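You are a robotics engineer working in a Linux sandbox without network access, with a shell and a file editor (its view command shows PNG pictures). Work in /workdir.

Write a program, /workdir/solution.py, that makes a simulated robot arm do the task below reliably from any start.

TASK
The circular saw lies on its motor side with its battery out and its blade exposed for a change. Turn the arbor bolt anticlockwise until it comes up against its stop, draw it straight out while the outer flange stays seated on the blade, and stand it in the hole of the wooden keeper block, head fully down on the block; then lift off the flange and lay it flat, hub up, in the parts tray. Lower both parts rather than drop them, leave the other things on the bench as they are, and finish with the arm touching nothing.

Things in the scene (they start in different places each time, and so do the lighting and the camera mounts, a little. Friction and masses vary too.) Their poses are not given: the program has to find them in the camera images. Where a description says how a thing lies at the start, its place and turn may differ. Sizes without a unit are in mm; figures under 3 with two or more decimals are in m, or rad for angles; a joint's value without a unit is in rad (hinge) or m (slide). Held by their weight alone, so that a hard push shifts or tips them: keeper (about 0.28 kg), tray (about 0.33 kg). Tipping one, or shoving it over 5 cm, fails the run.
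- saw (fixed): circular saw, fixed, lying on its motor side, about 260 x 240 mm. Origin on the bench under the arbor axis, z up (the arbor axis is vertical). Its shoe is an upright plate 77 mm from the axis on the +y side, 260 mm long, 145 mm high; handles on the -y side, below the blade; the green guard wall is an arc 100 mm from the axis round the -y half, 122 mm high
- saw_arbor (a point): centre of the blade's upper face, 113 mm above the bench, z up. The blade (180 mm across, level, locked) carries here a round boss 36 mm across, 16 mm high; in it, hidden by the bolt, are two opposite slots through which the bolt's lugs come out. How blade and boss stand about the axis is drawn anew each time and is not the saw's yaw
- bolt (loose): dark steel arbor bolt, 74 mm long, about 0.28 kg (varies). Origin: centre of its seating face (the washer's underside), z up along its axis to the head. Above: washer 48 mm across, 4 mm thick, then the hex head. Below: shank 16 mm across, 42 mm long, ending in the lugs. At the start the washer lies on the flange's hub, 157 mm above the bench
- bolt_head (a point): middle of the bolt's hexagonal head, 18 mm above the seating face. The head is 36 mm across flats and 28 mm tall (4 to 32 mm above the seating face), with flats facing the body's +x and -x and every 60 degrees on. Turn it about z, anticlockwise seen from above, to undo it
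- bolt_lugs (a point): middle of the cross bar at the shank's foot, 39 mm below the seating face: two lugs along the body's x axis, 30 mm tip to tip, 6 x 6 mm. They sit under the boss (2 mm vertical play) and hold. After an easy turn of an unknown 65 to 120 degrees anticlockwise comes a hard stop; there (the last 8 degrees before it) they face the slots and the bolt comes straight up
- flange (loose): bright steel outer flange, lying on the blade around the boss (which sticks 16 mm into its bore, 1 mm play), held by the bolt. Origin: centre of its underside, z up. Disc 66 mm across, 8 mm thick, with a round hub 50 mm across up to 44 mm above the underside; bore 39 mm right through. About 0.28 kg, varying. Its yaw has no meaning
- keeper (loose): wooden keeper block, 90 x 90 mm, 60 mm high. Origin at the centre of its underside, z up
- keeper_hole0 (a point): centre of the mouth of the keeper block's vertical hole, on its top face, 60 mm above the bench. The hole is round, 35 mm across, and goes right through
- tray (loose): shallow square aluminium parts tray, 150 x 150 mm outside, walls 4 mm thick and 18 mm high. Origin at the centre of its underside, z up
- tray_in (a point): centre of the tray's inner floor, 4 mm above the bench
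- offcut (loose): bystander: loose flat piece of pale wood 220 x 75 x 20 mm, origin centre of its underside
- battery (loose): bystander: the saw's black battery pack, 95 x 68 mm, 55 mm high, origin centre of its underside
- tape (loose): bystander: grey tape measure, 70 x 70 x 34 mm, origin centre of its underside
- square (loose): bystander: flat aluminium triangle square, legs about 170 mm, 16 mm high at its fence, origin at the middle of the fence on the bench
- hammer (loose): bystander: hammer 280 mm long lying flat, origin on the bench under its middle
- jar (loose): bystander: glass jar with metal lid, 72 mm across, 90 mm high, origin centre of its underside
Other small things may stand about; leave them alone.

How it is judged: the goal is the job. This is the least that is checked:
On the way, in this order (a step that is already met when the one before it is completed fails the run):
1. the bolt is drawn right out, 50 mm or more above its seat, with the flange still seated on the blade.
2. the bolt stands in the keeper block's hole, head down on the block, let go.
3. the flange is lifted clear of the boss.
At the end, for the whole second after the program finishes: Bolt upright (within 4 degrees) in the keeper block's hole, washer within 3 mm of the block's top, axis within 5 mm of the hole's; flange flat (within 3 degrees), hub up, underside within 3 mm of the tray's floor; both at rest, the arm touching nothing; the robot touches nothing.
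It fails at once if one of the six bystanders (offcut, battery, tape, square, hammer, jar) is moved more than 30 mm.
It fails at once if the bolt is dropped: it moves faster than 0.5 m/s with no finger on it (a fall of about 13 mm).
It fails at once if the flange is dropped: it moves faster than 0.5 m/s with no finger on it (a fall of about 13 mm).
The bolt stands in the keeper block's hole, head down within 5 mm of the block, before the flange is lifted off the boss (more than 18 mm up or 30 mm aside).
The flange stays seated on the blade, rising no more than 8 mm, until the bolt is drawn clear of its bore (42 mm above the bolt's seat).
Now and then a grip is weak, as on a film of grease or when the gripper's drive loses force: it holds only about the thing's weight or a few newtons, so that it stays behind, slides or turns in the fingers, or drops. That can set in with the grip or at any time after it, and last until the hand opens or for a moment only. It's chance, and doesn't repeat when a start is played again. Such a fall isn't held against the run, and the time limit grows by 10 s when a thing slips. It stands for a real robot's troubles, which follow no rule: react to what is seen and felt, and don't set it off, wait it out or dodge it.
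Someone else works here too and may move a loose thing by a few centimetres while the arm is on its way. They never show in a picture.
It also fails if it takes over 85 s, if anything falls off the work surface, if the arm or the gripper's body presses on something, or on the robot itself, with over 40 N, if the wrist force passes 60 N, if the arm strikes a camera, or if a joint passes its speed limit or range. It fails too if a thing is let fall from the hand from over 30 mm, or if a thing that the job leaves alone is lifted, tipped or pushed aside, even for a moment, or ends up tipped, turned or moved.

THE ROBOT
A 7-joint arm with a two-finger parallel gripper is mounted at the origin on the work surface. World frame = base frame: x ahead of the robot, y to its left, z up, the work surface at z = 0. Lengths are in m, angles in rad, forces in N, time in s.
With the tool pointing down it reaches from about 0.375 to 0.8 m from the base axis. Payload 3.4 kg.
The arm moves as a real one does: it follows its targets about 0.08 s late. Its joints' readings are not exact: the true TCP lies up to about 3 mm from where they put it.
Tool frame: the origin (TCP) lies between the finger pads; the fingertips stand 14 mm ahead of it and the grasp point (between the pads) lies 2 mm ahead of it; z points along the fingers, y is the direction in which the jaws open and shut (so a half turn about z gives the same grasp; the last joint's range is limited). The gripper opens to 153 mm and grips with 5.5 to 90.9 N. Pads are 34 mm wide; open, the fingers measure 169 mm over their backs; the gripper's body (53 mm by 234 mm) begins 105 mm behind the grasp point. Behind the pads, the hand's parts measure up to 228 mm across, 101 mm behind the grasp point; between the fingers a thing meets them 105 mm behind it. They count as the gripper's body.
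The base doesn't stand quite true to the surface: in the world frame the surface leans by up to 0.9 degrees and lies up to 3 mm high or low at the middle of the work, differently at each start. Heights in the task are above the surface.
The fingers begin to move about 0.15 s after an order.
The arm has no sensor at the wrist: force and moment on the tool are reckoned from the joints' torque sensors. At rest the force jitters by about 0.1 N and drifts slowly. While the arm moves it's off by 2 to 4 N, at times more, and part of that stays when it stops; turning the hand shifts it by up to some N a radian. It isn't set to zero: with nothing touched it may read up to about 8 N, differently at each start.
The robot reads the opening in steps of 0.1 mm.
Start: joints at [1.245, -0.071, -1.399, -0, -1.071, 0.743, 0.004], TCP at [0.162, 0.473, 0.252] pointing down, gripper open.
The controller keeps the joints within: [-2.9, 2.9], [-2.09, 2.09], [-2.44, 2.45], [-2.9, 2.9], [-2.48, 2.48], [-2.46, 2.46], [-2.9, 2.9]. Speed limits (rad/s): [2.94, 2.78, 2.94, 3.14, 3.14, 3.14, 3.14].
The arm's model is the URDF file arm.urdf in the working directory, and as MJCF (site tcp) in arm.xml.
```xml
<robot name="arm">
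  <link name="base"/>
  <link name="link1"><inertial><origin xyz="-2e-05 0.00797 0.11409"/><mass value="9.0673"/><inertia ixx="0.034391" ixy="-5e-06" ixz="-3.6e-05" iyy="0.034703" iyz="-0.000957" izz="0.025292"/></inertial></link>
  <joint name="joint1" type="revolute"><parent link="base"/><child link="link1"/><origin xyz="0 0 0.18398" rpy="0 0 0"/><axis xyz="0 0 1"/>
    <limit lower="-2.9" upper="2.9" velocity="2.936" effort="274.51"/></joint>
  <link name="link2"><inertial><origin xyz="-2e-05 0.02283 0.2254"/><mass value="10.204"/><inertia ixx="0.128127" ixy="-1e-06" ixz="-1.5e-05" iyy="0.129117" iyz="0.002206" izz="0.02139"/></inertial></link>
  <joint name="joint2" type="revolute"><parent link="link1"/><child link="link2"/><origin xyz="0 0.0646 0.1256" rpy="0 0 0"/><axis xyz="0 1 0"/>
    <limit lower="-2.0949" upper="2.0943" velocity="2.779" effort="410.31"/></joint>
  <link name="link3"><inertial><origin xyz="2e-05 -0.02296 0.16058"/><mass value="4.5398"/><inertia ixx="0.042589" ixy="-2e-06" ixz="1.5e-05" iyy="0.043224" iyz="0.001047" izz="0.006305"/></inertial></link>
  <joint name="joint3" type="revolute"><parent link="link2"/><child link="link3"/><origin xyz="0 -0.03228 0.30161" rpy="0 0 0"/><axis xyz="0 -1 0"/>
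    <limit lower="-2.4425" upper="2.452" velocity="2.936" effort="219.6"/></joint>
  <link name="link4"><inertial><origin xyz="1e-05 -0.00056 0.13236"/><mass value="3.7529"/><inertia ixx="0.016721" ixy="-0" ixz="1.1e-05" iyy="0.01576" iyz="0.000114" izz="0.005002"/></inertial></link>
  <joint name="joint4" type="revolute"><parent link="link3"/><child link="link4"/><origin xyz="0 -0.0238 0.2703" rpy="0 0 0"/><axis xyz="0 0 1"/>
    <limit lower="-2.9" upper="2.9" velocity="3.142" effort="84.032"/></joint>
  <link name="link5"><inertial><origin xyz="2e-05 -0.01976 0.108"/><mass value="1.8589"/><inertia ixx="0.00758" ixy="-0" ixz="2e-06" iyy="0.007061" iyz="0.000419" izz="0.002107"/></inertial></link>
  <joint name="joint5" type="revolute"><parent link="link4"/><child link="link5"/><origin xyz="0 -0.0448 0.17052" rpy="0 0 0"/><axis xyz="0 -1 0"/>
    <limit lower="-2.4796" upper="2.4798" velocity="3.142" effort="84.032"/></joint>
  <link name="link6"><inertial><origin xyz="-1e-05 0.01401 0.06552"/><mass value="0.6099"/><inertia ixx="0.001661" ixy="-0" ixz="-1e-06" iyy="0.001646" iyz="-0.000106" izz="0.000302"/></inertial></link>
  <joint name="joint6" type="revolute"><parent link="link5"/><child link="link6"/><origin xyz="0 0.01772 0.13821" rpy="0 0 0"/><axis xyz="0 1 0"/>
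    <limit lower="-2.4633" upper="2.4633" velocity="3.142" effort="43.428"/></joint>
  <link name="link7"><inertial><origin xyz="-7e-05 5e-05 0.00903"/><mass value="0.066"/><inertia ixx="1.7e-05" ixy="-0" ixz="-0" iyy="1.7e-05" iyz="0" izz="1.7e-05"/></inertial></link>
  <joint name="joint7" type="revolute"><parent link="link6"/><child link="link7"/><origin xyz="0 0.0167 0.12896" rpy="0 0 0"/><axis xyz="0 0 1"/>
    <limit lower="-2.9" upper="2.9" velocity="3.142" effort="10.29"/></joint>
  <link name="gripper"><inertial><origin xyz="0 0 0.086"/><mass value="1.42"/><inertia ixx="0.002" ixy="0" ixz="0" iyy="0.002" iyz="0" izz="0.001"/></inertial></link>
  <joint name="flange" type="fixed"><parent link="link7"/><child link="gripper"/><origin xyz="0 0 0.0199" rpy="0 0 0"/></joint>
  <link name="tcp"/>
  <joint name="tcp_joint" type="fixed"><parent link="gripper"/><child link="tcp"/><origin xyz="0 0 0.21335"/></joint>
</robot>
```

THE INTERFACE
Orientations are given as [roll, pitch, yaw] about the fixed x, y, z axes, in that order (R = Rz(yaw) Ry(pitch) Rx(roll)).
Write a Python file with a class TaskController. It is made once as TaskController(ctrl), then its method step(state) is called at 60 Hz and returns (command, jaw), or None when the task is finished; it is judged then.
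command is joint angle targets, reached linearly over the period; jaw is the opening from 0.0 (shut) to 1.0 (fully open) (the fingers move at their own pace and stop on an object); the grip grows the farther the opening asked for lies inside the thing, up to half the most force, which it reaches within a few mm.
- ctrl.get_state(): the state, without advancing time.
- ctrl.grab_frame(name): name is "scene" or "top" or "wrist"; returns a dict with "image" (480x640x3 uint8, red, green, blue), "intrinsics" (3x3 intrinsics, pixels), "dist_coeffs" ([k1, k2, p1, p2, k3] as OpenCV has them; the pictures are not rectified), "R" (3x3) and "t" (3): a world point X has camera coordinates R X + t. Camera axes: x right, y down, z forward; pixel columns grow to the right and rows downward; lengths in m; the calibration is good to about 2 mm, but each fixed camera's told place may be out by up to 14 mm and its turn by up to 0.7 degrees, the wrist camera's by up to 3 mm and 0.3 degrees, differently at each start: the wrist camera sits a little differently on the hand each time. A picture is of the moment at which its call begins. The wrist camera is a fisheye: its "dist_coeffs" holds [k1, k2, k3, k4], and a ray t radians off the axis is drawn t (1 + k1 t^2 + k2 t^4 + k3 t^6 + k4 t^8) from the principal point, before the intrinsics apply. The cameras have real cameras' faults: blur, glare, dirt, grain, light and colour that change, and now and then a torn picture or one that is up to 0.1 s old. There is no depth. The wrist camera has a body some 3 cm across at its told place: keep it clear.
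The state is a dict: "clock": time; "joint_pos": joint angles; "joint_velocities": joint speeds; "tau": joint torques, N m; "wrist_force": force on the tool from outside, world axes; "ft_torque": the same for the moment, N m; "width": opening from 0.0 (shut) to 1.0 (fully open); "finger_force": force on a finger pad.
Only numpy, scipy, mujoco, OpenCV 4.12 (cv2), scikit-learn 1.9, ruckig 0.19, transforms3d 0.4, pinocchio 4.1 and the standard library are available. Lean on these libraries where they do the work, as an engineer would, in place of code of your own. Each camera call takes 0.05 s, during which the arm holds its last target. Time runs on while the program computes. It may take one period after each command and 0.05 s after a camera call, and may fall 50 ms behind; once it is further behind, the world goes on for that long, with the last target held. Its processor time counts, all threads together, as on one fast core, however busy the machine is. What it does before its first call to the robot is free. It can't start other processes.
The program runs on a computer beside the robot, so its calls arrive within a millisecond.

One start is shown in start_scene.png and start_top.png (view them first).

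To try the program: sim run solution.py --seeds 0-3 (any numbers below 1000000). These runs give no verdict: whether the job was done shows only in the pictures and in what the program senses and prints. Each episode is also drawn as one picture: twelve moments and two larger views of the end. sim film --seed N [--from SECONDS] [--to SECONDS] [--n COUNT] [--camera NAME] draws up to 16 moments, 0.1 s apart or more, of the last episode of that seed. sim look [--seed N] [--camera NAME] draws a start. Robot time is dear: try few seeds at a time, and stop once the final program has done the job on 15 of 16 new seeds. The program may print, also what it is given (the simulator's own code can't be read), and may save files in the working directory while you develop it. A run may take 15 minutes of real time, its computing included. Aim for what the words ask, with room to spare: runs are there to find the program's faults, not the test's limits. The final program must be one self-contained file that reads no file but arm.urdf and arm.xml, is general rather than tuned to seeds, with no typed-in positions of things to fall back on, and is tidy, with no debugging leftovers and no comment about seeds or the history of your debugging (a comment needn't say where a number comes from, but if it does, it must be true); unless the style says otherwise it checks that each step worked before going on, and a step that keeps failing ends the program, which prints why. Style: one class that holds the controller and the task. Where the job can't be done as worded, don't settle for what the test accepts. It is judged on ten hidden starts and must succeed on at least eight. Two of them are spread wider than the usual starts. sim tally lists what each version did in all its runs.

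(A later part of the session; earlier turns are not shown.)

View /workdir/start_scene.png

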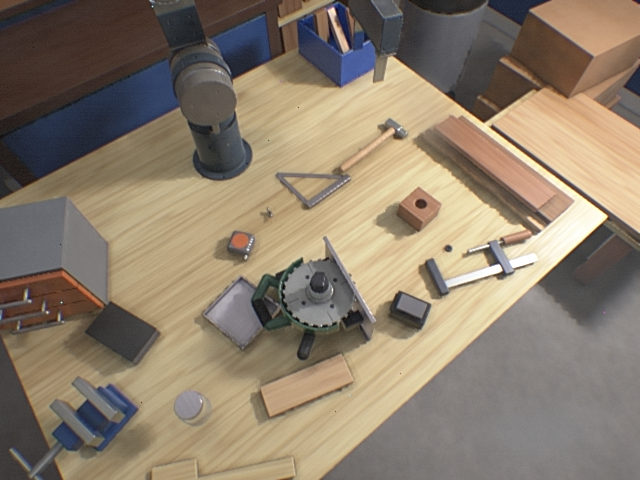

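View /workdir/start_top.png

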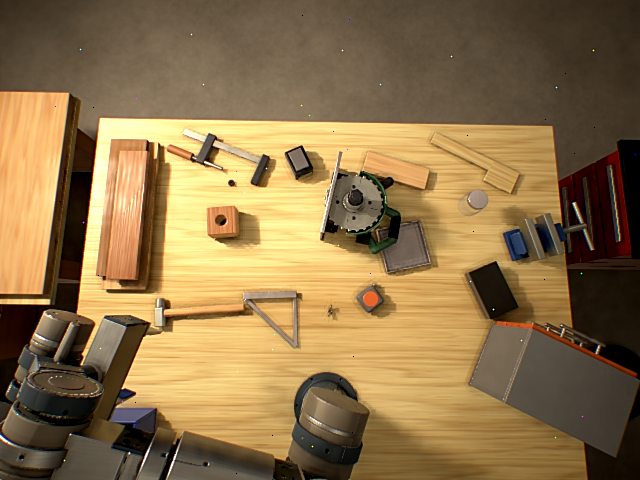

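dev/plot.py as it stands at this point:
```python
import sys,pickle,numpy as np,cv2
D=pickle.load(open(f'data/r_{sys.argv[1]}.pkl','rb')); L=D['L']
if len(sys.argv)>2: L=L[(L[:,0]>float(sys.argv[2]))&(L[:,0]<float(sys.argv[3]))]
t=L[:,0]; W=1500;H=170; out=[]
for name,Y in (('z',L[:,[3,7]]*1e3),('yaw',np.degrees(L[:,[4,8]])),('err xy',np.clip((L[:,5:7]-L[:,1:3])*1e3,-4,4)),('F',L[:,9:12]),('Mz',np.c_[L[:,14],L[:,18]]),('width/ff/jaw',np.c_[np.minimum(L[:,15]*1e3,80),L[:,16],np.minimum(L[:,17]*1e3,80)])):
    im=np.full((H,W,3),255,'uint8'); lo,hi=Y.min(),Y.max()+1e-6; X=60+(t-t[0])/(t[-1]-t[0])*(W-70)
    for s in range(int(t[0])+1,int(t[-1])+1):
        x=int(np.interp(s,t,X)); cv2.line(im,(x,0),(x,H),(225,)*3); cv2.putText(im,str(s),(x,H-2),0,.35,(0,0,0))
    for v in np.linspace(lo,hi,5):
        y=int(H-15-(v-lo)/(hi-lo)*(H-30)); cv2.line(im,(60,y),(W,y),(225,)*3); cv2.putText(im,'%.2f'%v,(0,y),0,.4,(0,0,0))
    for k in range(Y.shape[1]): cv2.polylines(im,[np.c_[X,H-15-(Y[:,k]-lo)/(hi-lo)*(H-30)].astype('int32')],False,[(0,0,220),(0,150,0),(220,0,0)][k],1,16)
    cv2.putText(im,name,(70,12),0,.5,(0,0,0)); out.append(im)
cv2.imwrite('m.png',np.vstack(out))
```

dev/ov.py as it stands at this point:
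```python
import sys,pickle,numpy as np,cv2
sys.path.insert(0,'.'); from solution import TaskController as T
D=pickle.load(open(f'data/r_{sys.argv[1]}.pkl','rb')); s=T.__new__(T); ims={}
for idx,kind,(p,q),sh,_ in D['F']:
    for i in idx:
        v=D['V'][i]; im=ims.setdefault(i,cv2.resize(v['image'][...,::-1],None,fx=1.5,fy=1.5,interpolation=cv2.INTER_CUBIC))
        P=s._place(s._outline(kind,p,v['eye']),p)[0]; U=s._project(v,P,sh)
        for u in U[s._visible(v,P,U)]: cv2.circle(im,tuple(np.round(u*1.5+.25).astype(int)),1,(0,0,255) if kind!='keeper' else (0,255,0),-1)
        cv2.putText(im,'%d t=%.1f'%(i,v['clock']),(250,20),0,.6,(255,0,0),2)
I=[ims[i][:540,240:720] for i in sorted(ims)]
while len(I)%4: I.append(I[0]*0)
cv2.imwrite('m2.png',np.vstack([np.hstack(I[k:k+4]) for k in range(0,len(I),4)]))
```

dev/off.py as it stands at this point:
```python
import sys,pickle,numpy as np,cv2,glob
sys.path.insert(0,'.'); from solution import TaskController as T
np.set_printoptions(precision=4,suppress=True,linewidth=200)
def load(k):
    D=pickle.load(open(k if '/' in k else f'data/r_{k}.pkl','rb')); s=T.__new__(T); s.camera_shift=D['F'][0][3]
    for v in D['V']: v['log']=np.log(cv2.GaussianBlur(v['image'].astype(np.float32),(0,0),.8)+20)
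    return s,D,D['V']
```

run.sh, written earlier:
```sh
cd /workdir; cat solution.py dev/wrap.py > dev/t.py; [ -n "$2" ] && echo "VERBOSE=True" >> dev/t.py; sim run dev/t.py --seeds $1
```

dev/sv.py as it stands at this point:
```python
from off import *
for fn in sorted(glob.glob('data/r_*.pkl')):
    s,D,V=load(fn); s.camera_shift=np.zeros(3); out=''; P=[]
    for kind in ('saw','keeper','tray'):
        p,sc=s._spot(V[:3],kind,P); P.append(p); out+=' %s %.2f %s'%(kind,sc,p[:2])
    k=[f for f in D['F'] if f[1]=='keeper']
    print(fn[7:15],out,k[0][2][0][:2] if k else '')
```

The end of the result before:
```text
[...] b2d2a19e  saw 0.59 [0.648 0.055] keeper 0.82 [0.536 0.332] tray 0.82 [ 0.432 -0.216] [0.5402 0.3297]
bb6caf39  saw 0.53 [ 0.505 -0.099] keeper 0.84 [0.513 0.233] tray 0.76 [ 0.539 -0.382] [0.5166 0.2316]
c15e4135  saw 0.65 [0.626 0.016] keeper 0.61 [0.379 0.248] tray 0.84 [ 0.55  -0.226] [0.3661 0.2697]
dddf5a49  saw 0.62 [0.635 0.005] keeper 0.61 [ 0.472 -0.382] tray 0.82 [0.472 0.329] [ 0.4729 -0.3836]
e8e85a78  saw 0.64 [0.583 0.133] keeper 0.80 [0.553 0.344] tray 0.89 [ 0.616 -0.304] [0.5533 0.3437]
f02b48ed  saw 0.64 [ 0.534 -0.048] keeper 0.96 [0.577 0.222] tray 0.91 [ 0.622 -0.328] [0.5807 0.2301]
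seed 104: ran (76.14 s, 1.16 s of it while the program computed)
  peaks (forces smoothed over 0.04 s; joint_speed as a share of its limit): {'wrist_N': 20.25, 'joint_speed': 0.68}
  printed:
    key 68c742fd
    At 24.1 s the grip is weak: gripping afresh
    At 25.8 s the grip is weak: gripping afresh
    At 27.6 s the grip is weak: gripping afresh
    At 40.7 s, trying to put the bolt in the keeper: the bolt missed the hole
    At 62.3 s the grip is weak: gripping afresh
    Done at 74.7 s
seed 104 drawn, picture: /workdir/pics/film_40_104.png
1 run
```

```bash
cd /workdir; sed -n '425,$p' solution.py; awk 'length>120' solution.py
```

```bash
cd /workdir; sim run solution.py --seeds 2000-2007
```

```text
            self.trim *= 0.95
            yield

    def _rise(self, z):
        if z > self.pose[2]:
            yield from self._move(np.r_[self.pose[:2], z, self.pose[3]])

    def _settle(self):
        """Trim out the error that the joints' friction leaves."""
        yield from self._wait(0.15)
        self.trimming = True
        for _ in range(90):
            if np.linalg.norm((self._tcp() - self.pose)[:2]) < 0.0003:
                break
            yield
        self.trimming = False

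    def _comply(self, tare, axes):
        """Give way to contact forces beyond what the force estimate is off by anyway."""
        force = (self._force() - tare) * axes
        size = np.linalg.norm(force)
        if size > 4:
            self.pose[:3] += force / size * min(0.0004 * (size - 4), 0.012) * self.DT

    def _slide(self, z, speed, limit, go_on=lambda: True):
        """Creep straight up or down to z, giving way sideways. True if something resists on the way.

        The force reading wanders, so a contact is a quick change by limit, or a much larger slow one.
        """
        tare, way = self._force(), np.sign(z - self.pose[2])
        past = deque([0.0], 20)
        while way * (z - self.pose[2]) > 0 and go_on():
            resistance = way * (tare - self._force())[2]
            if resistance - past[0] > limit or resistance > limit + 8:
                self.pose[2] -= way * speed * self.LAG_STEPS * self.DT
                return True
            past.append(resistance)
            self.pose[2] += way * speed * self.DT
            self._comply(tare, [1, 1, 0])
            yield
        return False

    @staticmethod
    def _behind(thing, z, yaw, distance):
        """Hand pose that has a thing at some distance on the camera's side."""
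        return np.r_[thing[:2] - distance * np.array([np.cos(yaw), np.sin(yaw)]), z, yaw]

    @staticmethod
    def _nearest(angle, wish, period):
        return angle + period * np.round((wish - angle) / period)

    @staticmethod
    def _around(thing, radius):
        return np.array([thing[:2] - radius, thing[:2] + radius])

    # ---------------------------------------------------------------- vision

    def _look(self):
        """A wrist picture at standstill: the median of three, against grain and torn pictures."""
        yield from self._wait(0.25)
        frames = [self.ctrl.grab_frame("wrist") for _ in range(3)]
        a, b, c = (frame["image"] for frame in frames)
        image = np.maximum(np.minimum(a, b), np.minimum(np.maximum(a, b), c))
        view = dict(frames[1], image=image, hand=self._fk(self.state["joint_pos"]), width=self._width(), held=self.held)
        view["log"] = np.log(cv2.GaussianBlur(image.astype(np.float32), (0, 0), 0.8) + 20)
        view["eye"] = -view["R"].T @ view["t"]
        return view

    def _look_at(self, place, yaw, back):
        yield from self._rise(self.CLEAR_Z)
        yield from self._move(self._behind(place, self.CLEAR_Z, yaw, back))
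        return (yield from self._look())

    def _spot(self, views, kind, taken):
        """Find a thing anywhere in the work area but at the taken places: its pose and score.

        All pictures together propose places; each is then judged in the two pictures that show it best.
        """
        tried, rated = list(taken), []
        for _ in range(3):
            guess, _ = self._search(views, kind, 0.0, self.WORK_AREA, 0.003, avoid=tried)
            tried.append(guess)
            yaws = guess[3] + np.radians(np.arange(-9, 10, 3))
            area = self._around(guess, 0.012)
            matches = [(*self._search([view], kind, 0.0, area, 0.002, yaws), view) for view in views]
            matches.sort(key=lambda match: -match[1])
            (pose, best, view), (_, second, _) = matches[:2]
            rated.append((pose, (2 * best + second) / 3 + 0.15 * self._tint(view, kind, pose)))
            if rated[-1][1] > 0.58:
                break
        return max(rated, key=lambda match: match[1])

    def _tint(self, view, kind, pose):
        """From -1 to 1, how well a face's colour suits: the keeper is redder than the bench, metal is greyer."""
        radius, mix = (0.032, [1, -1, 0]) if kind == "keeper" else (0.055, [-1, 0, 1])
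        points, _ = self._place(self._ring(radius, self.EDGE_HEIGHT[kind], 40), pose)
        columns, rows = np.clip(self._project(view, points), 0, [639, 479]).astype(int).T
        contrast = np.median(view["log"][rows, columns] @ mix) - np.median(view["log"][:340:8, ::8] @ mix)
        return np.clip(contrast / 0.12, -1, 1)

    def _has_moved(self, kind, pose, tolerance):
        """Whether the thing under the hand now matches clearly better somewhere else."""
        view = yield from self._look()
        _, here = self._search([view], kind, pose[2], self._around(pose, 0.006), 0.002, pose[3:])
        other, best = self._search([view], kind, pose[2], self._around(pose, 0.06), 0.002)
        return best > 1.5 * here + 0.03 and np.linalg.norm(other[:2] - pose[:2]) > tolerance

    def _see_bolt(self, view, place, radius):
        """The upright bolt's pose near a place, or None. Its dark silhouette tells it from an empty hole."""
        guess, _ = self._search([view], "bolt", place[2], self._around(place, radius), 0.001)
        pose, _ = self._fit([view], "bolt", guess)
        edges, _, _, strength = self._trace(view, "bolt", pose, self.camera_shift, 0.0012)
        silhouette = strength[edges[:, 6] > 0]
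        return pose if len(silhouette) > 20 and np.mean(silhouette > 0.8) > 0.72 else None

    def _see_flange(self, view, place, radius):
        """The pose of the flange, hub up, near a place, or None."""
        guess, score = self._search([view], "flange", place[2], self._around(place, radius), 0.001)
        pose, found = self._fit([view], "flange", guess)
        return pose if score > 0.25 and found > 0.42 else None

    def _project(self, view, points, shift=None):
        """World points to fisheye pixels."""
        ray = points @ view["R"].T + view["t"] + (self.camera_shift if shift is None else shift)
        radius = np.hypot(ray[..., 0], ray[..., 1]) + 1e-12
        angle = np.arctan2(radius, ray[..., 2])
        bent = angle * np.polyval(np.r_[view["dist_coeffs"][3::-1], 1], angle ** 2)
        matrix = view["intrinsics"]
        return ray[..., :2] * (bent / radius)[..., None] * matrix.diagonal()[:2] + matrix[:2, 2]

    def _visible(self, view, points, pixels):
        """Which points are in the picture and hidden neither by the hand nor by what it holds."""
        position, rotation = view["hand"]
        eye, rays = (view["eye"] - position) @ rotation, (points - view["eye"]) @ rotation
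        at_tips = eye + rays * ((0.014 - eye[2]) / rays[..., 2:])
        x, y = at_tips[..., 0], np.abs(at_tips[..., 1])
        hidden = (x > 0.035) | ((x > -0.023) & (y > view["width"] / 2 - 0.003))
        if view["held"]:
            hidden |= (x > -0.012 - view["held"] / 2) & (y < 0.036)
        return ~hidden & (pixels > 3).all(-1) & (pixels < [636, 476]).all(-1)

    @staticmethod
    def _ring(radius, z, count, sides=0):
        """Points and outward normals on a circle, or on a regular polygon with that inner radius."""
        if sides:
            angle = np.repeat(np.arange(sides) * 2 * np.pi / sides, count)
            along = np.tile(np.linspace(-0.85, 0.85, count), sides) * radius * np.tan(np.pi / sides)
        else:
            angle, along = np.arange(count) * 2 * np.pi / count, 0.0
        c, s = np.cos(angle), np.sin(angle)
        return np.c_[radius * c - along * s, radius * s + along * c, z + 0 * c, c, s, 0 * c]

    def _outline(self, kind, pose, eye):
        """A thing's edges as seen from eye, in its own frame: rows of point, normal, darker-inside flag."""
        eye = Rotation.from_euler("z", -pose[3]).apply(eye - pose[:3])

        def off_axis(edges, z):
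            """Where the lines of sight to these edges cross the height z."""
            return (eye + (edges[:, :3] - eye) * ((z - eye[2]) / (edges[:, 2:3] - eye[2])))[:, :2]

        if kind == "saw":
            blade, guard = self._ring(0.087, 0.113, 80), self._ring(0.0975, 0.122, 80)
            shoe = np.array([[x, y, 0.145, 0, 1, 0] for y, count in ((0.0675, 40), (0.078, 20))
                             for x in np.linspace(-0.12, 0.12, count)])
            parts = [(blade[blade[:, 1] < 0.06], 0), (guard[guard[:, 1] < 0], 0), (shoe, 0),
                     (self._ring(0.022, 0.175, 30), 0)]
        elif kind == "keeper":
            foot = self._ring(0.045, 0.0, 20, 4)
            facing = ((eye - foot[:, :3]) * foot[:, 3:]).sum(1) > 0.01
            parts = [(self._ring(0.045, 0.060, 20, 4), 0), (self._ring(0.0175, 0.060, 48), 0), (foot[facing], 0)]
        elif kind == "block":
            parts = [(self._ring(0.045, 0.060, 20, 4), 0)]
        elif kind == "tray":
            parts = [(self._ring(0.074, 0.018, 30, 4), 0)]
        elif kind == "flange":
            disc = self._ring(0.033, 0.008, 48)
            disc = disc[np.linalg.norm(off_axis(disc, 0.044), axis=1) > 0.027]
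            parts = [(self._ring(0.025, 0.044, 48), 0), (self._ring(0.0195, 0.044, 48), 0), (disc, 0)]
        else:
            head, washer = self._ring(0.018, 0.031, 10, 6), self._ring(0.024, 0.003, 60)
            free = np.linalg.norm(off_axis(head, 0.003), axis=1) > 0.025
            washer = washer[np.linalg.norm(off_axis(washer, 0.031), axis=1) > 0.021]
            parts = [(head[free], 1), (head[~free], 0), (washer, 1)]
        return np.vstack([np.c_[edges, np.full(len(edges), flag)] for edges, flag in parts])

    @staticmethod
    def _place(edges, pose):
        c, s = np.cos(pose[3]), np.sin(pose[3])
        turn = np.array([[c, s, 0], [-s, c, 0], [0, 0, 1]])
        return edges[:, :3] @ turn + pose[:3], edges[:, 3:6] @ turn

    def _edge_field(self, view, z, corner, shape, cell):
        """The picture's edges laid on the plane z, as doubled directions of saturating strength."""
        x, y = np.meshgrid(*(corner[i] + cell * np.arange(shape[i]) for i in (0, 1)))
        points = np.dstack([x, y, np.full_like(x, z)])
        pixels = self._project(view, points)
        seen = self._visible(view, points, pixels)
        image = cv2.remap(view["log"], pixels.astype(np.float32), None, cv2.INTER_LINEAR,
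                          borderMode=cv2.BORDER_REPLICATE)
        gx, gy = cv2.Sobel(image, -1, 1, 0), cv2.Sobel(image, -1, 0, 1)
        xx, yy, xy = (np.einsum("ijk,ijk->ij", a, b) for a, b in ((gx, gx), (gy, gy), (gx, gy)))
        texture = np.median((xx + yy)[seen]) if seen.any() else 0.0
        weight = seen / (xx + yy + 8 * texture + 0.02)
        return cv2.GaussianBlur(np.dstack([(xx - yy) * weight, 2 * xy * weight]), (0, 0), 0.8), seen

    def _search(self, views, kind, z, area, cell, yaws=None, avoid=()):
        """Best match of a thing's outline over an area and all turns: its pose and a score up to 1."""
        if yaws is None:
            yaws = np.radians(self.TURNS[kind])
        plane = z + self.EDGE_HEIGHT[kind]
        centre = area.mean(0)
        eye = views[0]["eye"] if len(views) == 1 else np.r_[centre, views[0]["eye"][2]]
        patterns = []
        for yaw in yaws:
            pose = np.r_[centre, z, yaw]
            points, normals = self._place(self._outline(kind, pose, eye), pose)
            flat = eye + (points - eye) * ((plane - eye[2]) / (points[:, 2:] - eye[2]))
            patterns.append((np.round((flat[:, :2] - centre) / cell).astype(int),
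                             2 * np.arctan2(normals[:, 1], normals[:, 0])))
        half = max(np.abs(cells).max() for cells, _ in patterns)
        shape = np.round((area[1] - area[0]) / cell).astype(int) + 2 * half + 1
        fields, seen = zip(*(self._edge_field(view, plane, area[0] - half * cell, shape, cell) for view in views))
        field = (sum(fields) / np.maximum(sum(seen), 1)[..., None]).astype(np.float32)
        best = (None, -1.0)
        for yaw, (cells, angle) in zip(yaws, patterns):
            template = np.zeros((2 * half + 1, 2 * half + 1, 2), np.float32)
            np.add.at(template, (cells[:, 1] + half, cells[:, 0] + half), np.c_[np.cos(angle), np.sin(angle)])
            scores = cv2.matchTemplate(field, template / len(angle), cv2.TM_CCORR)
            for place in avoid:
                cv2.circle(scores, np.int32((place[:2] - area[0]) / cell).tolist(), int(0.08 / cell), -1, -1)
            _, score, _, at = cv2.minMaxLoc(scores)
            if score > best[1]:
                best = (np.r_[area[0] + cell * np.array(at), z, yaw], score)
        return best

    def _trace(self, view, kind, pose, shift, reach):
        """Find the picture's edge within reach of each outline point."""
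        edges = self._outline(kind, pose, view["eye"])
        points, normals = self._place(edges, pose)
        seen = self._visible(view, points, self._project(view, points, shift))
        edges, points, normals = edges[seen], points[seen], normals[seen]
        if not len(edges):
            return edges, np.zeros((0, 2)), np.zeros((0, 2)), np.zeros(0)
        steps = np.arange(-reach - 0.0006, reach + 0.00061, 0.00015)
        pixels = self._project(view, points[:, None] + steps[:, None] * normals[:, None], shift)
        profile = cv2.remap(view["log"], pixels.astype(np.float32), None, cv2.INTER_CUBIC,
                            borderMode=cv2.BORDER_REPLICATE)
        rise = profile[:, 8:] - profile[:, :-8]
        strength = np.where(edges[:, 6:] > 0, rise.mean(2), np.sqrt((rise ** 2).mean(2)))
        at = (strength * np.exp(-0.5 * (steps[4:-4] / reach) ** 2)).argmax(1)
        rows = np.arange(len(at))
        tangent = self._project(view, points + 0.001 * np.cross(normals, [0, 0, 1]), shift) \
            - self._project(view, points, shift)
        across = tangent[:, ::-1] * [1, -1] / np.linalg.norm(tangent, axis=1, keepdims=True)
        return edges, pixels[rows, at + 4], across, np.clip(strength[rows, at] / 0.12, 0, 1)

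    def _fit(self, views, kind, pose, z_spread=0.0001, rough=False, calibrate=False):
        """Fit a thing's outline to the pictures: its pose and the share of the outline that was found.

        z_spread is how far the given height may be out; rough widens the search for the edges.
        With calibrate, pictures taken at different turns of the hand also give the camera's true place.
        """
        start = np.r_[pose, self.camera_shift[:2]]
        spread = np.array([0.02, 0.02, z_spread, 1.0] + [0.005 if calibrate else 1e-6] * 2)

        def misses(p):
            return np.concatenate([
                ((self._project(view, self._place(edges, p)[0], np.r_[p[4:], 0]) - found) * across).sum(1)
                for view, (edges, found, across, _) in zip(views, traces)])

        p = start
        for reach in ((0.005, 0.003) if rough else ()) + (0.003, 0.0018, 0.0018):
            traces = [self._trace(view, kind, p[:4], np.r_[p[4:], 0], reach) for view in views]
            weight = np.concatenate([trace[3] for trace in traces])
            p = least_squares(lambda p: np.r_[misses(p) * weight, (p - start) / spread], p, loss="soft_l1",
                              f_scale=0.5, x_scale=[1, 1, 1, 50, 1, 1], max_nfev=10).x
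        if calibrate:
            self.camera_shift = np.r_[p[4:], 0]
        return p[:4], np.mean((np.abs(misses(p)) < 1.2) & (weight > 0.4)) if len(weight) else 0.0
```

```text
seed 2000: ran (40.87 s, 1.25 s of it while the program computed)
  peaks (forces smoothed over 0.04 s; joint_speed as a share of its limit): {'wrist_N': 7.29, 'joint_speed': 0.47}; upsets: ['keeper was moved 18 mm at 14.8 s']
  printed:
    At 37.2 s, trying to put the bolt in the keeper: the bolt is not seen standing in the keeper
    Stopped at 39.4 s: the bolt is lost: it stands neither on the arbor nor in the keeper
seed 2001: ran (56.27 s, 1.88 s of it while the program computed)
  peaks (forces smoothed over 0.04 s; joint_speed as a share of its limit): {'wrist_N': 9.69, 'joint_speed': 0.48}
  printed:
    Done at 54.8 s
seed 2002: ran (54.66 s, 1.23 s of it while the program computed)
  peaks (forces smoothed over 0.04 s; joint_speed as a share of its limit): {'wrist_N': 10.21, 'joint_speed': 0.47}
  printed:
    Done at 53.2 s
seed 2003: ran (53.15 s, 1.22 s of it while the program computed)
  peaks (forces smoothed over 0.04 s; joint_speed as a share of its limit): {'wrist_N': 38.22, 'joint_speed': 0.47}
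  printed:
    Done at 51.7 s
seed 2004: ran (56.55 s, 2.15 s of it while the program computed)
  peaks (forces smoothed over 0.04 s; joint_speed as a share of its limit): {'wrist_N': 11.59, 'joint_speed': 0.76}; upsets: ['keeper was moved 35 mm at 24.5 s']
  printed:
    At 41.8 s the grip is weak: gripping afresh
    Done at 55.1 s
seed 2005: ran (60.28 s, 1.88 s of it while the program computed)
  peaks (forces smoothed over 0.04 s; joint_speed as a share of its limit): {'wrist_N': 11.34, 'joint_speed': 0.78}; upsets: ['keeper was moved 27 mm at 27.8 s']
  printed:
    At 30.0 s, trying to put the bolt in the keeper: the keeper has been moved
    Done at 58.8 s
seed 2006: ran (56.62 s, 2.0 s of it while the program computed)
  peaks (forces smoothed over 0.04 s; joint_speed as a share of its limit): {'wrist_N': 10.44, 'joint_speed': 0.65}; upsets: ['keeper was moved 24 mm at 26.1 s']
  printed:
    Done at 55.2 s
seed 2007: ran (54.88 s, 1.14 s of it while the program computed)
  peaks (forces smoothed over 0.04 s; joint_speed as a share of its limit): {'wrist_N': 9.69, 'joint_speed': 0.67}; upsets: ['keeper was moved 34 mm at 24.4 s']
  printed:
    Done at 53.4 s
seed 2000 drawn, picture: /workdir/pics/film_48_2000.png
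seed 2001 drawn, picture: /workdir/pics/film_48_2001.png
seed 2002 drawn, picture: /workdir/pics/film_48_2002.png
seed 2003 drawn, picture: /workdir/pics/film_48_2003.png
seed 2004 drawn, picture: /workdir/pics/film_48_2004.png
seed 2005 drawn, picture: /workdir/pics/film_48_2005.png
seed 2006 drawn, picture: /workdir/pics/film_48_2006.png
seed 2007 drawn, picture: /workdir/pics/film_48_2007.png
8 run
```

View /workdir/pics/film_48_2000.png

```bash
cd /workdir; cp pics/film_48_2003.png f2003.png; sh dev/run.sh 2000,2003 v
```

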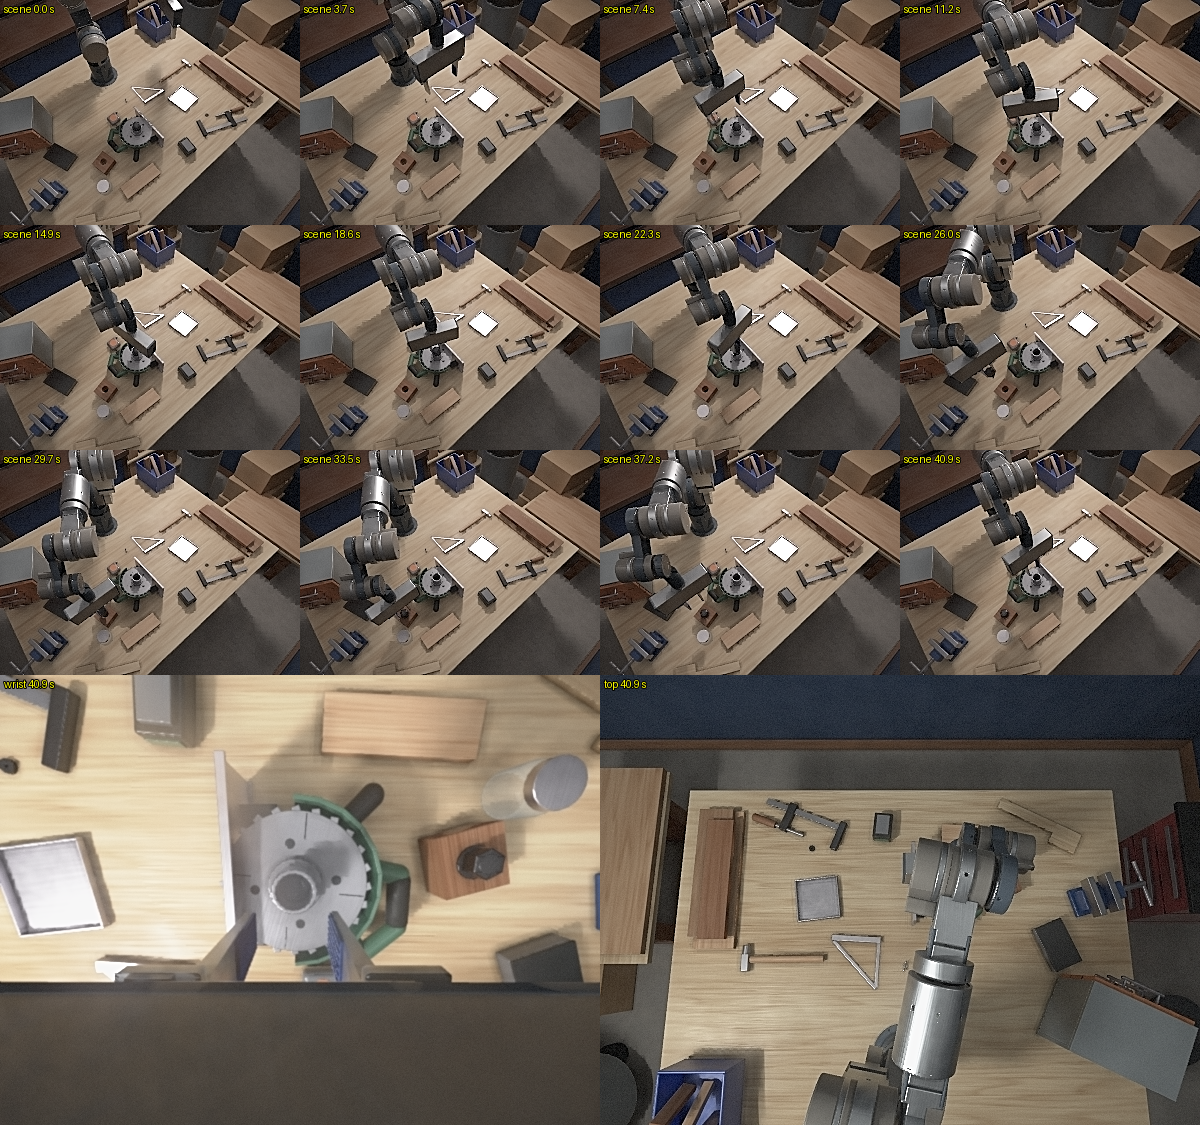

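```text
seed 2000: ran (40.92 s, 1.22 s of it while the program computed)
  peaks (forces smoothed over 0.04 s; joint_speed as a share of its limit): {'wrist_N': 7.87, 'joint_speed': 0.47}; upsets: ['keeper was moved 18 mm at 14.7 s']
  printed:
    key 5d06420b
       5.2 search saw 3 [ 0.55  -0.118  0.     0.   ] s=0.37
       5.2 search saw 1 [ 0.552 -0.112  0.     0.   ] s=0.35
       5.2 search saw 1 [ 0.55 -0.11  0.    0.  ] s=0.48
       5.2 search saw 1 [ 0.55 -0.11  0.    0.  ] s=0.49
       5.2 search keeper 3 [ 0.556  -0.358   0.      0.2618] s=0.45
       5.2 search keeper 1 [ 0.562  -0.37    0.      0.2618] s=0.05
       5.2 search keeper 1 [ 0.556  -0.362   0.      0.2618] s=0.44
       5.2 search keeper 1 [ 0.556  -0.358   0.      0.2618] s=0.43
       5.2 search tray 3 [0.529  0.293  0.     0.0873] s=0.59
       5.2 search tray 1 [0.529  0.295  0.     0.0873] s=0.76
       5.2 search tray 1 [0.529  0.293  0.     0.0873] s=0.73
       5.2 search tray 1 [0.531  0.295  0.     0.0873] s=0.47
       7.7 search bolt 1 [ 0.55   -0.109   0.157   0.0873] s=0.56
       9.5 search bolt 1 [ 0.549  -0.111   0.157   0.1745] s=0.62
       12.2 search bolt 1 [ 0.551  -0.109   0.157   0.1745] s=0.41
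       12.2 fit bolt 3 [ 0.5504 -0.1099  0.1613  0.161 ] q=0.64 [-0.0006  0.0001  0.    ]
       12.2 search saw 1 [ 0.5504 -0.1099  0.0043  0.    ] s=0.53
       25.4 search keeper 1 [ 0.5735 -0.3565  0.      0.2618] s=0.46
       25.4 fit keeper 1 [ 0.5735 -0.3561  0.0094  0.2759] q=0.70 [-0.0006  0.0001  0.    ]
       27.6 search keeper 1 [ 0.5735 -0.3581  0.0094  0.2759] s=0.14
       27.6 search keeper 1 [ 0.5735 -0.3581  0.0094  0.2618] s=0.19
       35.3 search block 1 [ 0.5735 -0.3561  0.0094  0.2618] s=0.37
       35.3 fit block 1 [ 0.5738 -0.3569  0.0075  0.2732] q=0.61 [-0.0006  0.0001  0.    ]
       35.3 search bolt 1 [ 0.5728 -0.3559  0.0675  0.5236] s=0.35
       35.3 fit bolt 1 [ 0.5728 -0.3552  0.0675  0.5197] q=0.57 
       37.3 search bolt 1 [ 0.5728 -0.3559  0.0675  0.5236] s=0.38
       37.3 fit bolt 1 [ 0.5729 -0.3565  0.0675  0.5382] q=0.82 
    At 37.3 s, trying to put the bolt in the keeper: the bolt is not seen standing in the keeper
       37.7 search bolt 1 [ 0.5728 -0.3559  0.0675  0.5236] s=0.48
       37.7 fit bolt 1 [ 0.5729 -0.3562  0.0675  0.5144] q=0.87 
       39.5 search bolt 1 [ 0.5564 -0.1099  0.1613  0.4363] s=0.45
       39.5 fit bolt 1 [ 0.5565 -0.1111  0.1613  0.6817] q=0.45 
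    Stopped at 39.5 s: the bolt is lost: it stands neither on the arbor nor in the keeper
seed 2003: ran (53.56 s, 1.19 s of it while the program computed)
  peaks (forces smoothed over 0.04 s; joint_speed as a share of its limit): {'wrist_N': 37.71, 'joint_speed': 0.47}
  printed:
    key 387a00a8
       5.2 search saw 3 [ 0.616  -0.022   0.      0.3491] s=0.43
       5.2 search saw 1 [ 0.612  -0.018   0.      0.3491] s=0.48
       5.2 search saw 1 [ 0.612  -0.02    0.      0.3491] s=0.54
       5.2 search saw 1 [ 0.614  -0.022   0.      0.3491] s=0.45
       5.2 search keeper 3 [0.475  0.254  0.     0.4363] s=0.61
       5.2 search keeper 1 [0.475  0.256  0.     0.4363] s=0.61
       5.2 search keeper 1 [0.475 0.252 0.    0.384] s=0.67
       5.2 search keeper 1 [0.473  0.25   0.     0.4363] s=0.61
       5.2 search tray 3 [ 0.652  -0.202   0.      0.1745] s=0.46
       5.2 search tray 1 [ 0.65   -0.202   0.      0.2269] s=0.27
       5.2 search tray 1 [ 0.652  -0.202   0.      0.2269] s=0.45
       5.2 search tray 1 [ 0.646  -0.204   0.      0.2269] s=0.56
       7.8 search bolt 1 [ 0.614  -0.019   0.157   0.9599] s=0.63
       9.6 search bolt 1 [ 0.613 -0.021  0.157  0.   ] s=0.60
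       12.2 search bolt 1 [ 0.617 -0.021  0.157  0.   ] s=0.51
       12.2 fit bolt 3 [ 0.6153 -0.0214  0.1525  1.0299] q=0.75 [-0.0019  0.0017  0.    ]
       12.2 search saw 1 [ 0.6153 -0.0214 -0.0045  0.3665] s=0.56
       26.0 search keeper 1 [0.476  0.2545 0.     0.4363] s=0.69
       26.0 fit keeper 1 [ 0.4752  0.2542 -0.0089  0.4231] q=0.88 [-0.0019  0.0017  0.    ]
       28.2 search keeper 1 [ 0.4772  0.2542 -0.0089  0.4231] s=0.19
       28.2 search keeper 1 [ 0.4772  0.2542 -0.0089  0.4363] s=0.25
       35.7 search block 1 [ 0.4752  0.2542 -0.0089  0.4363] s=0.68
       35.7 fit block 1 [ 0.4752  0.2537 -0.008   0.4211] q=1.00 [-0.0019  0.0017  0.    ]
       35.7 search bolt 1 [0.4752 0.2537 0.052  0.8727] s=0.62
       35.7 fit bolt 1 [0.4746 0.2542 0.052  0.9069] q=0.72 
       44.8 search tray 1 [ 0.652  -0.206   0.      0.1745] s=0.60
       47.3 search tray 1 [ 0.656  -0.206   0.      0.1745] s=0.24
       47.3 search tray 1 [ 0.652  -0.208   0.      0.2618] s=0.32
       49.9 search tray 1 [ 0.65   -0.206   0.      0.1745] s=0.21
       49.9 search tray 1 [ 0.656  -0.206   0.      0.1745] s=0.29
       52.1 search tray 1 [ 0.652  -0.208   0.      0.2618] s=0.50
       52.1 search flange 1 [ 0.654 -0.209  0.004  0.   ] s=0.40
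       52.1 fit flange 1 [ 0.6539 -0.2083  0.004   0.196 ] q=0.71 
    Done at 52.1 s
seed 2000 drawn, picture: /workdir/pics/film_50_2000.png
seed 2003 drawn, picture: /workdir/pics/film_50_2003.png
2 run
```

```bash
cd /workdir; python dev/plot.py 387a00a8 42 53; python dev/ov.py 5d06420b; python - <<'E'
import pickle,numpy as np
L=pickle.load(open('/workdir/data/r_387a00a8.pkl','rb'))['L']; i=np.abs(L[:,11]-np.median(L[:,11])).argmax(); np.set_printoptions(precision=4,suppress=True,linewidth=200); print(L[i-10:i+8][:,[0,3,7,9,10,11]])
E
```

View /workdir/m.png

View /workdir/m2.png

```text
[[ 46.7583   0.083    0.0938   0.793   -4.1364  16.7077]
 [ 46.775    0.0814   0.0913   4.8577  -9.8612  21.3453]
 [ 46.7917   0.08     0.089    6.693  -10.636   19.3564]
 [ 46.8083   0.0788   0.0869   3.819  -10.2629  17.1982]
 [ 46.825    0.0777   0.0852   3.5589 -12.0526  20.5696]
 [ 46.8417   0.0769   0.0837   3.5985 -12.16    20.9236]
 [ 46.8583   0.0761   0.0824   3.4262 -12.5314  20.7345]
 [ 46.875    0.0755   0.0813   2.1954 -11.3359  28.3117]
 [ 46.8917   0.0751   0.0805   2.4109 -12.1471  38.033 ]
 [ 46.9083   0.0747   0.0799   1.681  -13.5087  42.3445]
 [ 46.925    0.0744   0.0796   1.9688 -13.7203  43.1945]
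 [ 46.9417   0.0742   0.0794   2.3316 -13.2848  41.4782]
 [ 46.9583   0.0741   0.0793   2.5247 -12.8359  37.9984]
 [ 46.975    0.074    0.0793   2.6831 -12.414   35.4674]
 [ 46.9917   0.074    0.0792   2.2739 -12.3015  34.5267]
 [ 47.0083   0.074    0.0792   2.2054 -12.6027  34.4434]
 [ 47.025    0.074    0.0792   1.9746 -12.6125  34.504 ]
 [ 47.0417   0.074    0.0792   1.9334 -12.6672  34.5884]]
```

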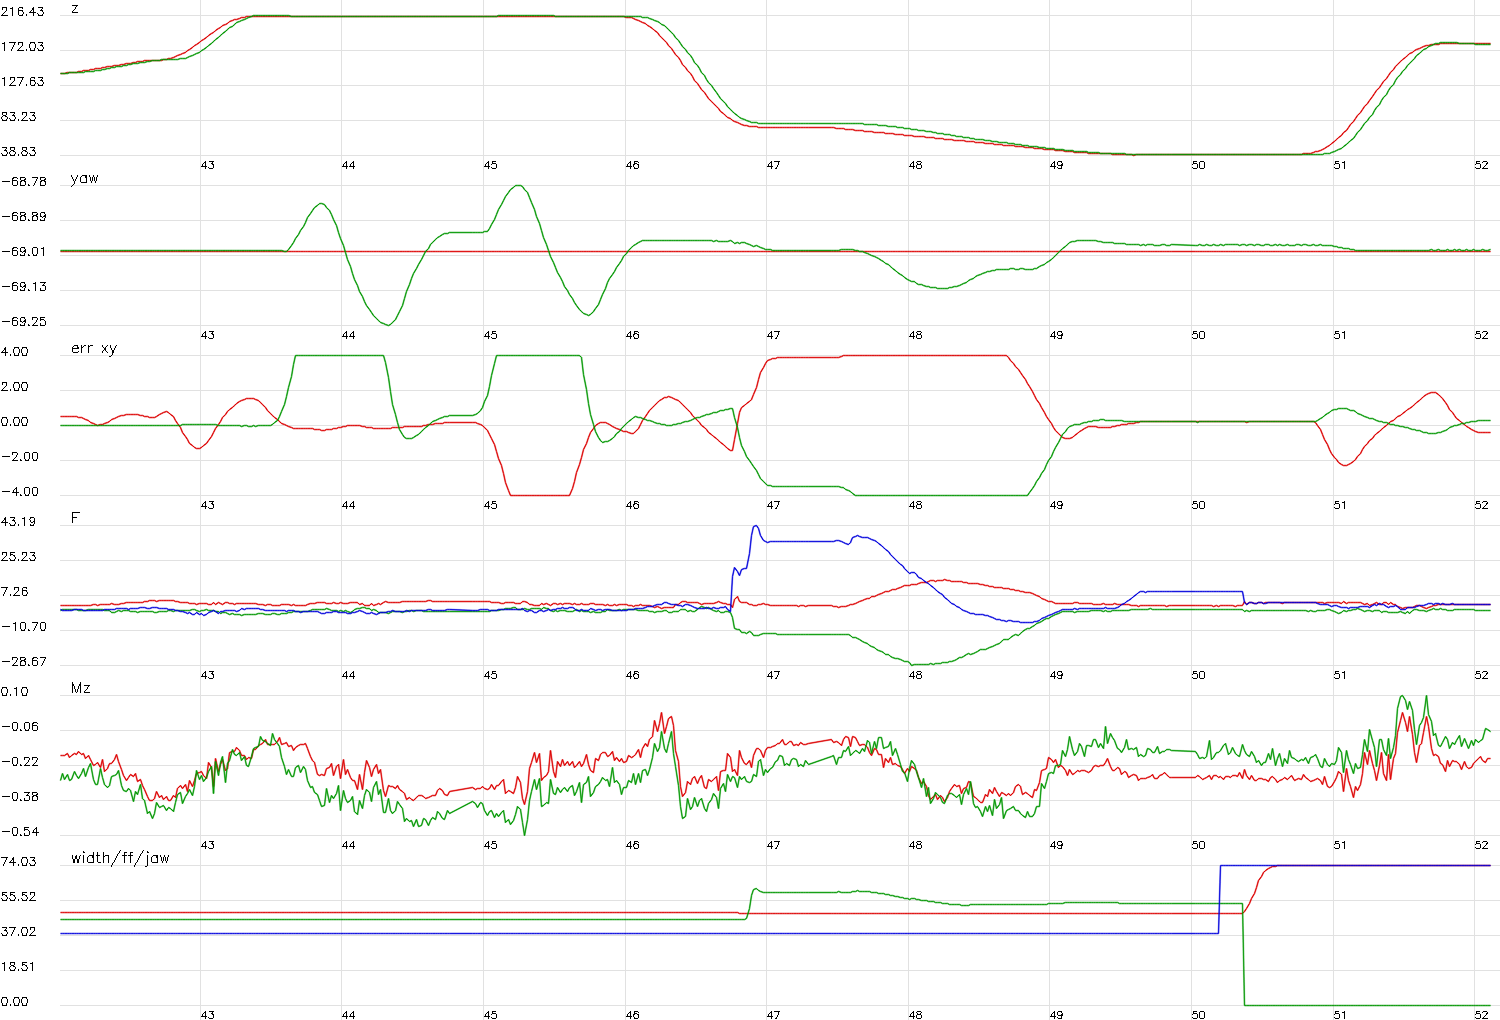

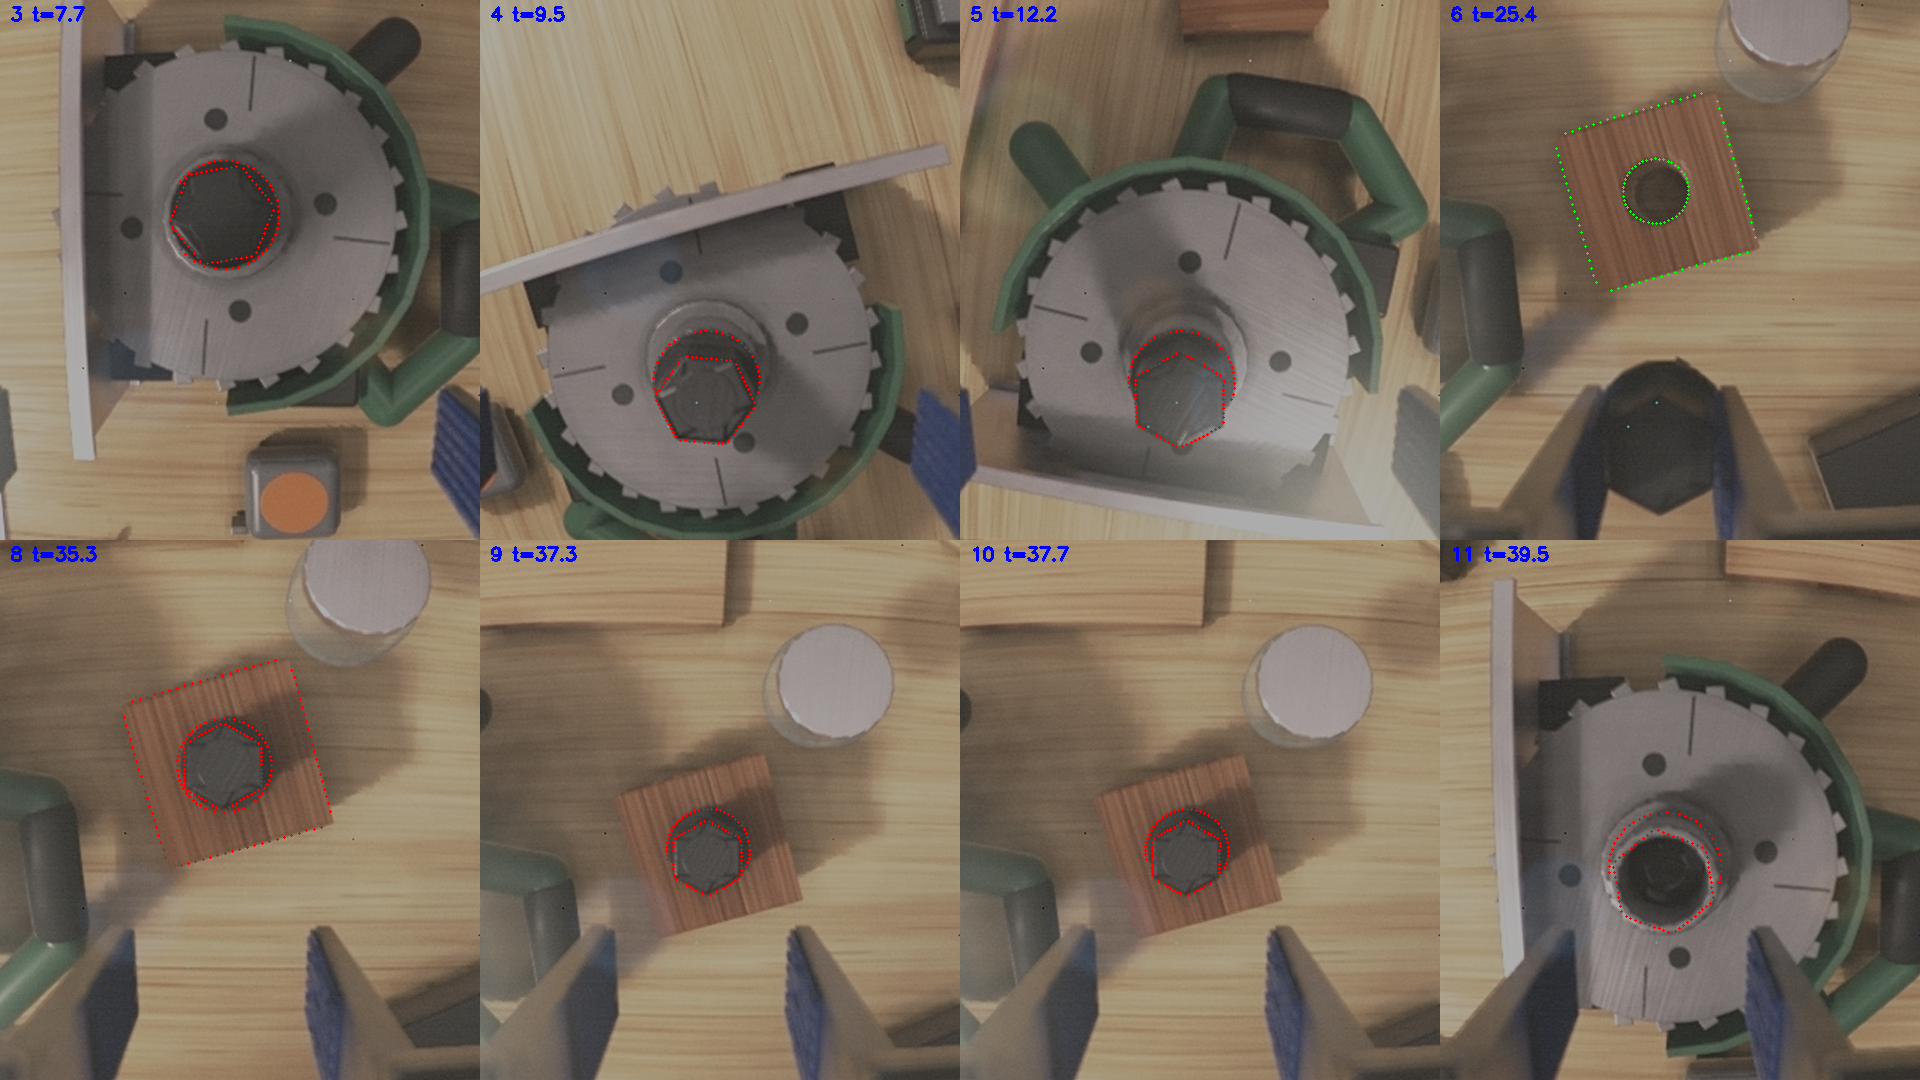

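```bash
cd /workdir; python - <<'E'
import sys; sys.path.insert(0,'dev')
from off import *
s,D,V=load('387a00a8')
top=np.hstack([v['image'][:370,:,::-1] for v in (V[-4],V[-3],V[-1])])
# the saw's handles in the saw's frame, laid on two planes, averaged over all starts
out=[]
for z in (.04,.06,.08):
    acc=[]
    for fn in glob.glob('data/r_*.pkl'):
        s,D,V=load(fn); idx,_,(b,q),_,_=D['F'][0]; dz=b[2]-.157
        p,_=s._search([V[idx[0]]],'saw',dz,s._around(b,.002),.002,np.radians(np.arange(-40,40,1.5)))
        X,Y=np.meshgrid(np.arange(-.2,.2,.000625),np.arange(-.27,.03,.000625)); E=np.dstack([X,Y,0*X+z,0*X,0*X,0*X]).reshape(-1,6)
        P=s._place(E,np.r_[b[:2],dz,p[3]])[0].reshape(*X.shape,3)
        acc.append(cv2.remap(V[2]['image'],s._project(V[2],P).astype('float32'),None,1,borderMode=1))
    im=np.ascontiguousarray(np.clip(np.median(acc,0)[...,::-1]*1.5,0,255).astype('uint8'))
    for g in np.arange(-.25,.2,.05):
        u=int((g+.2)/.000625); v=int((g+.27)/.000625); cv2.line(im,(u,0),(u,480),(255,0,0)); cv2.line(im,(0,v),(640,v),(255,0,0)); cv2.putText(im,'%.2f'%g,(u,12),0,.4,(0,0,255)); cv2.putText(im,'%.2f'%g,(0,v),0,.4,(0,0,255))
    out.append(im)
cv2.imwrite('m.png',np.vstack([top,np.hstack(out)]))
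E
```

View /workdir/m.png

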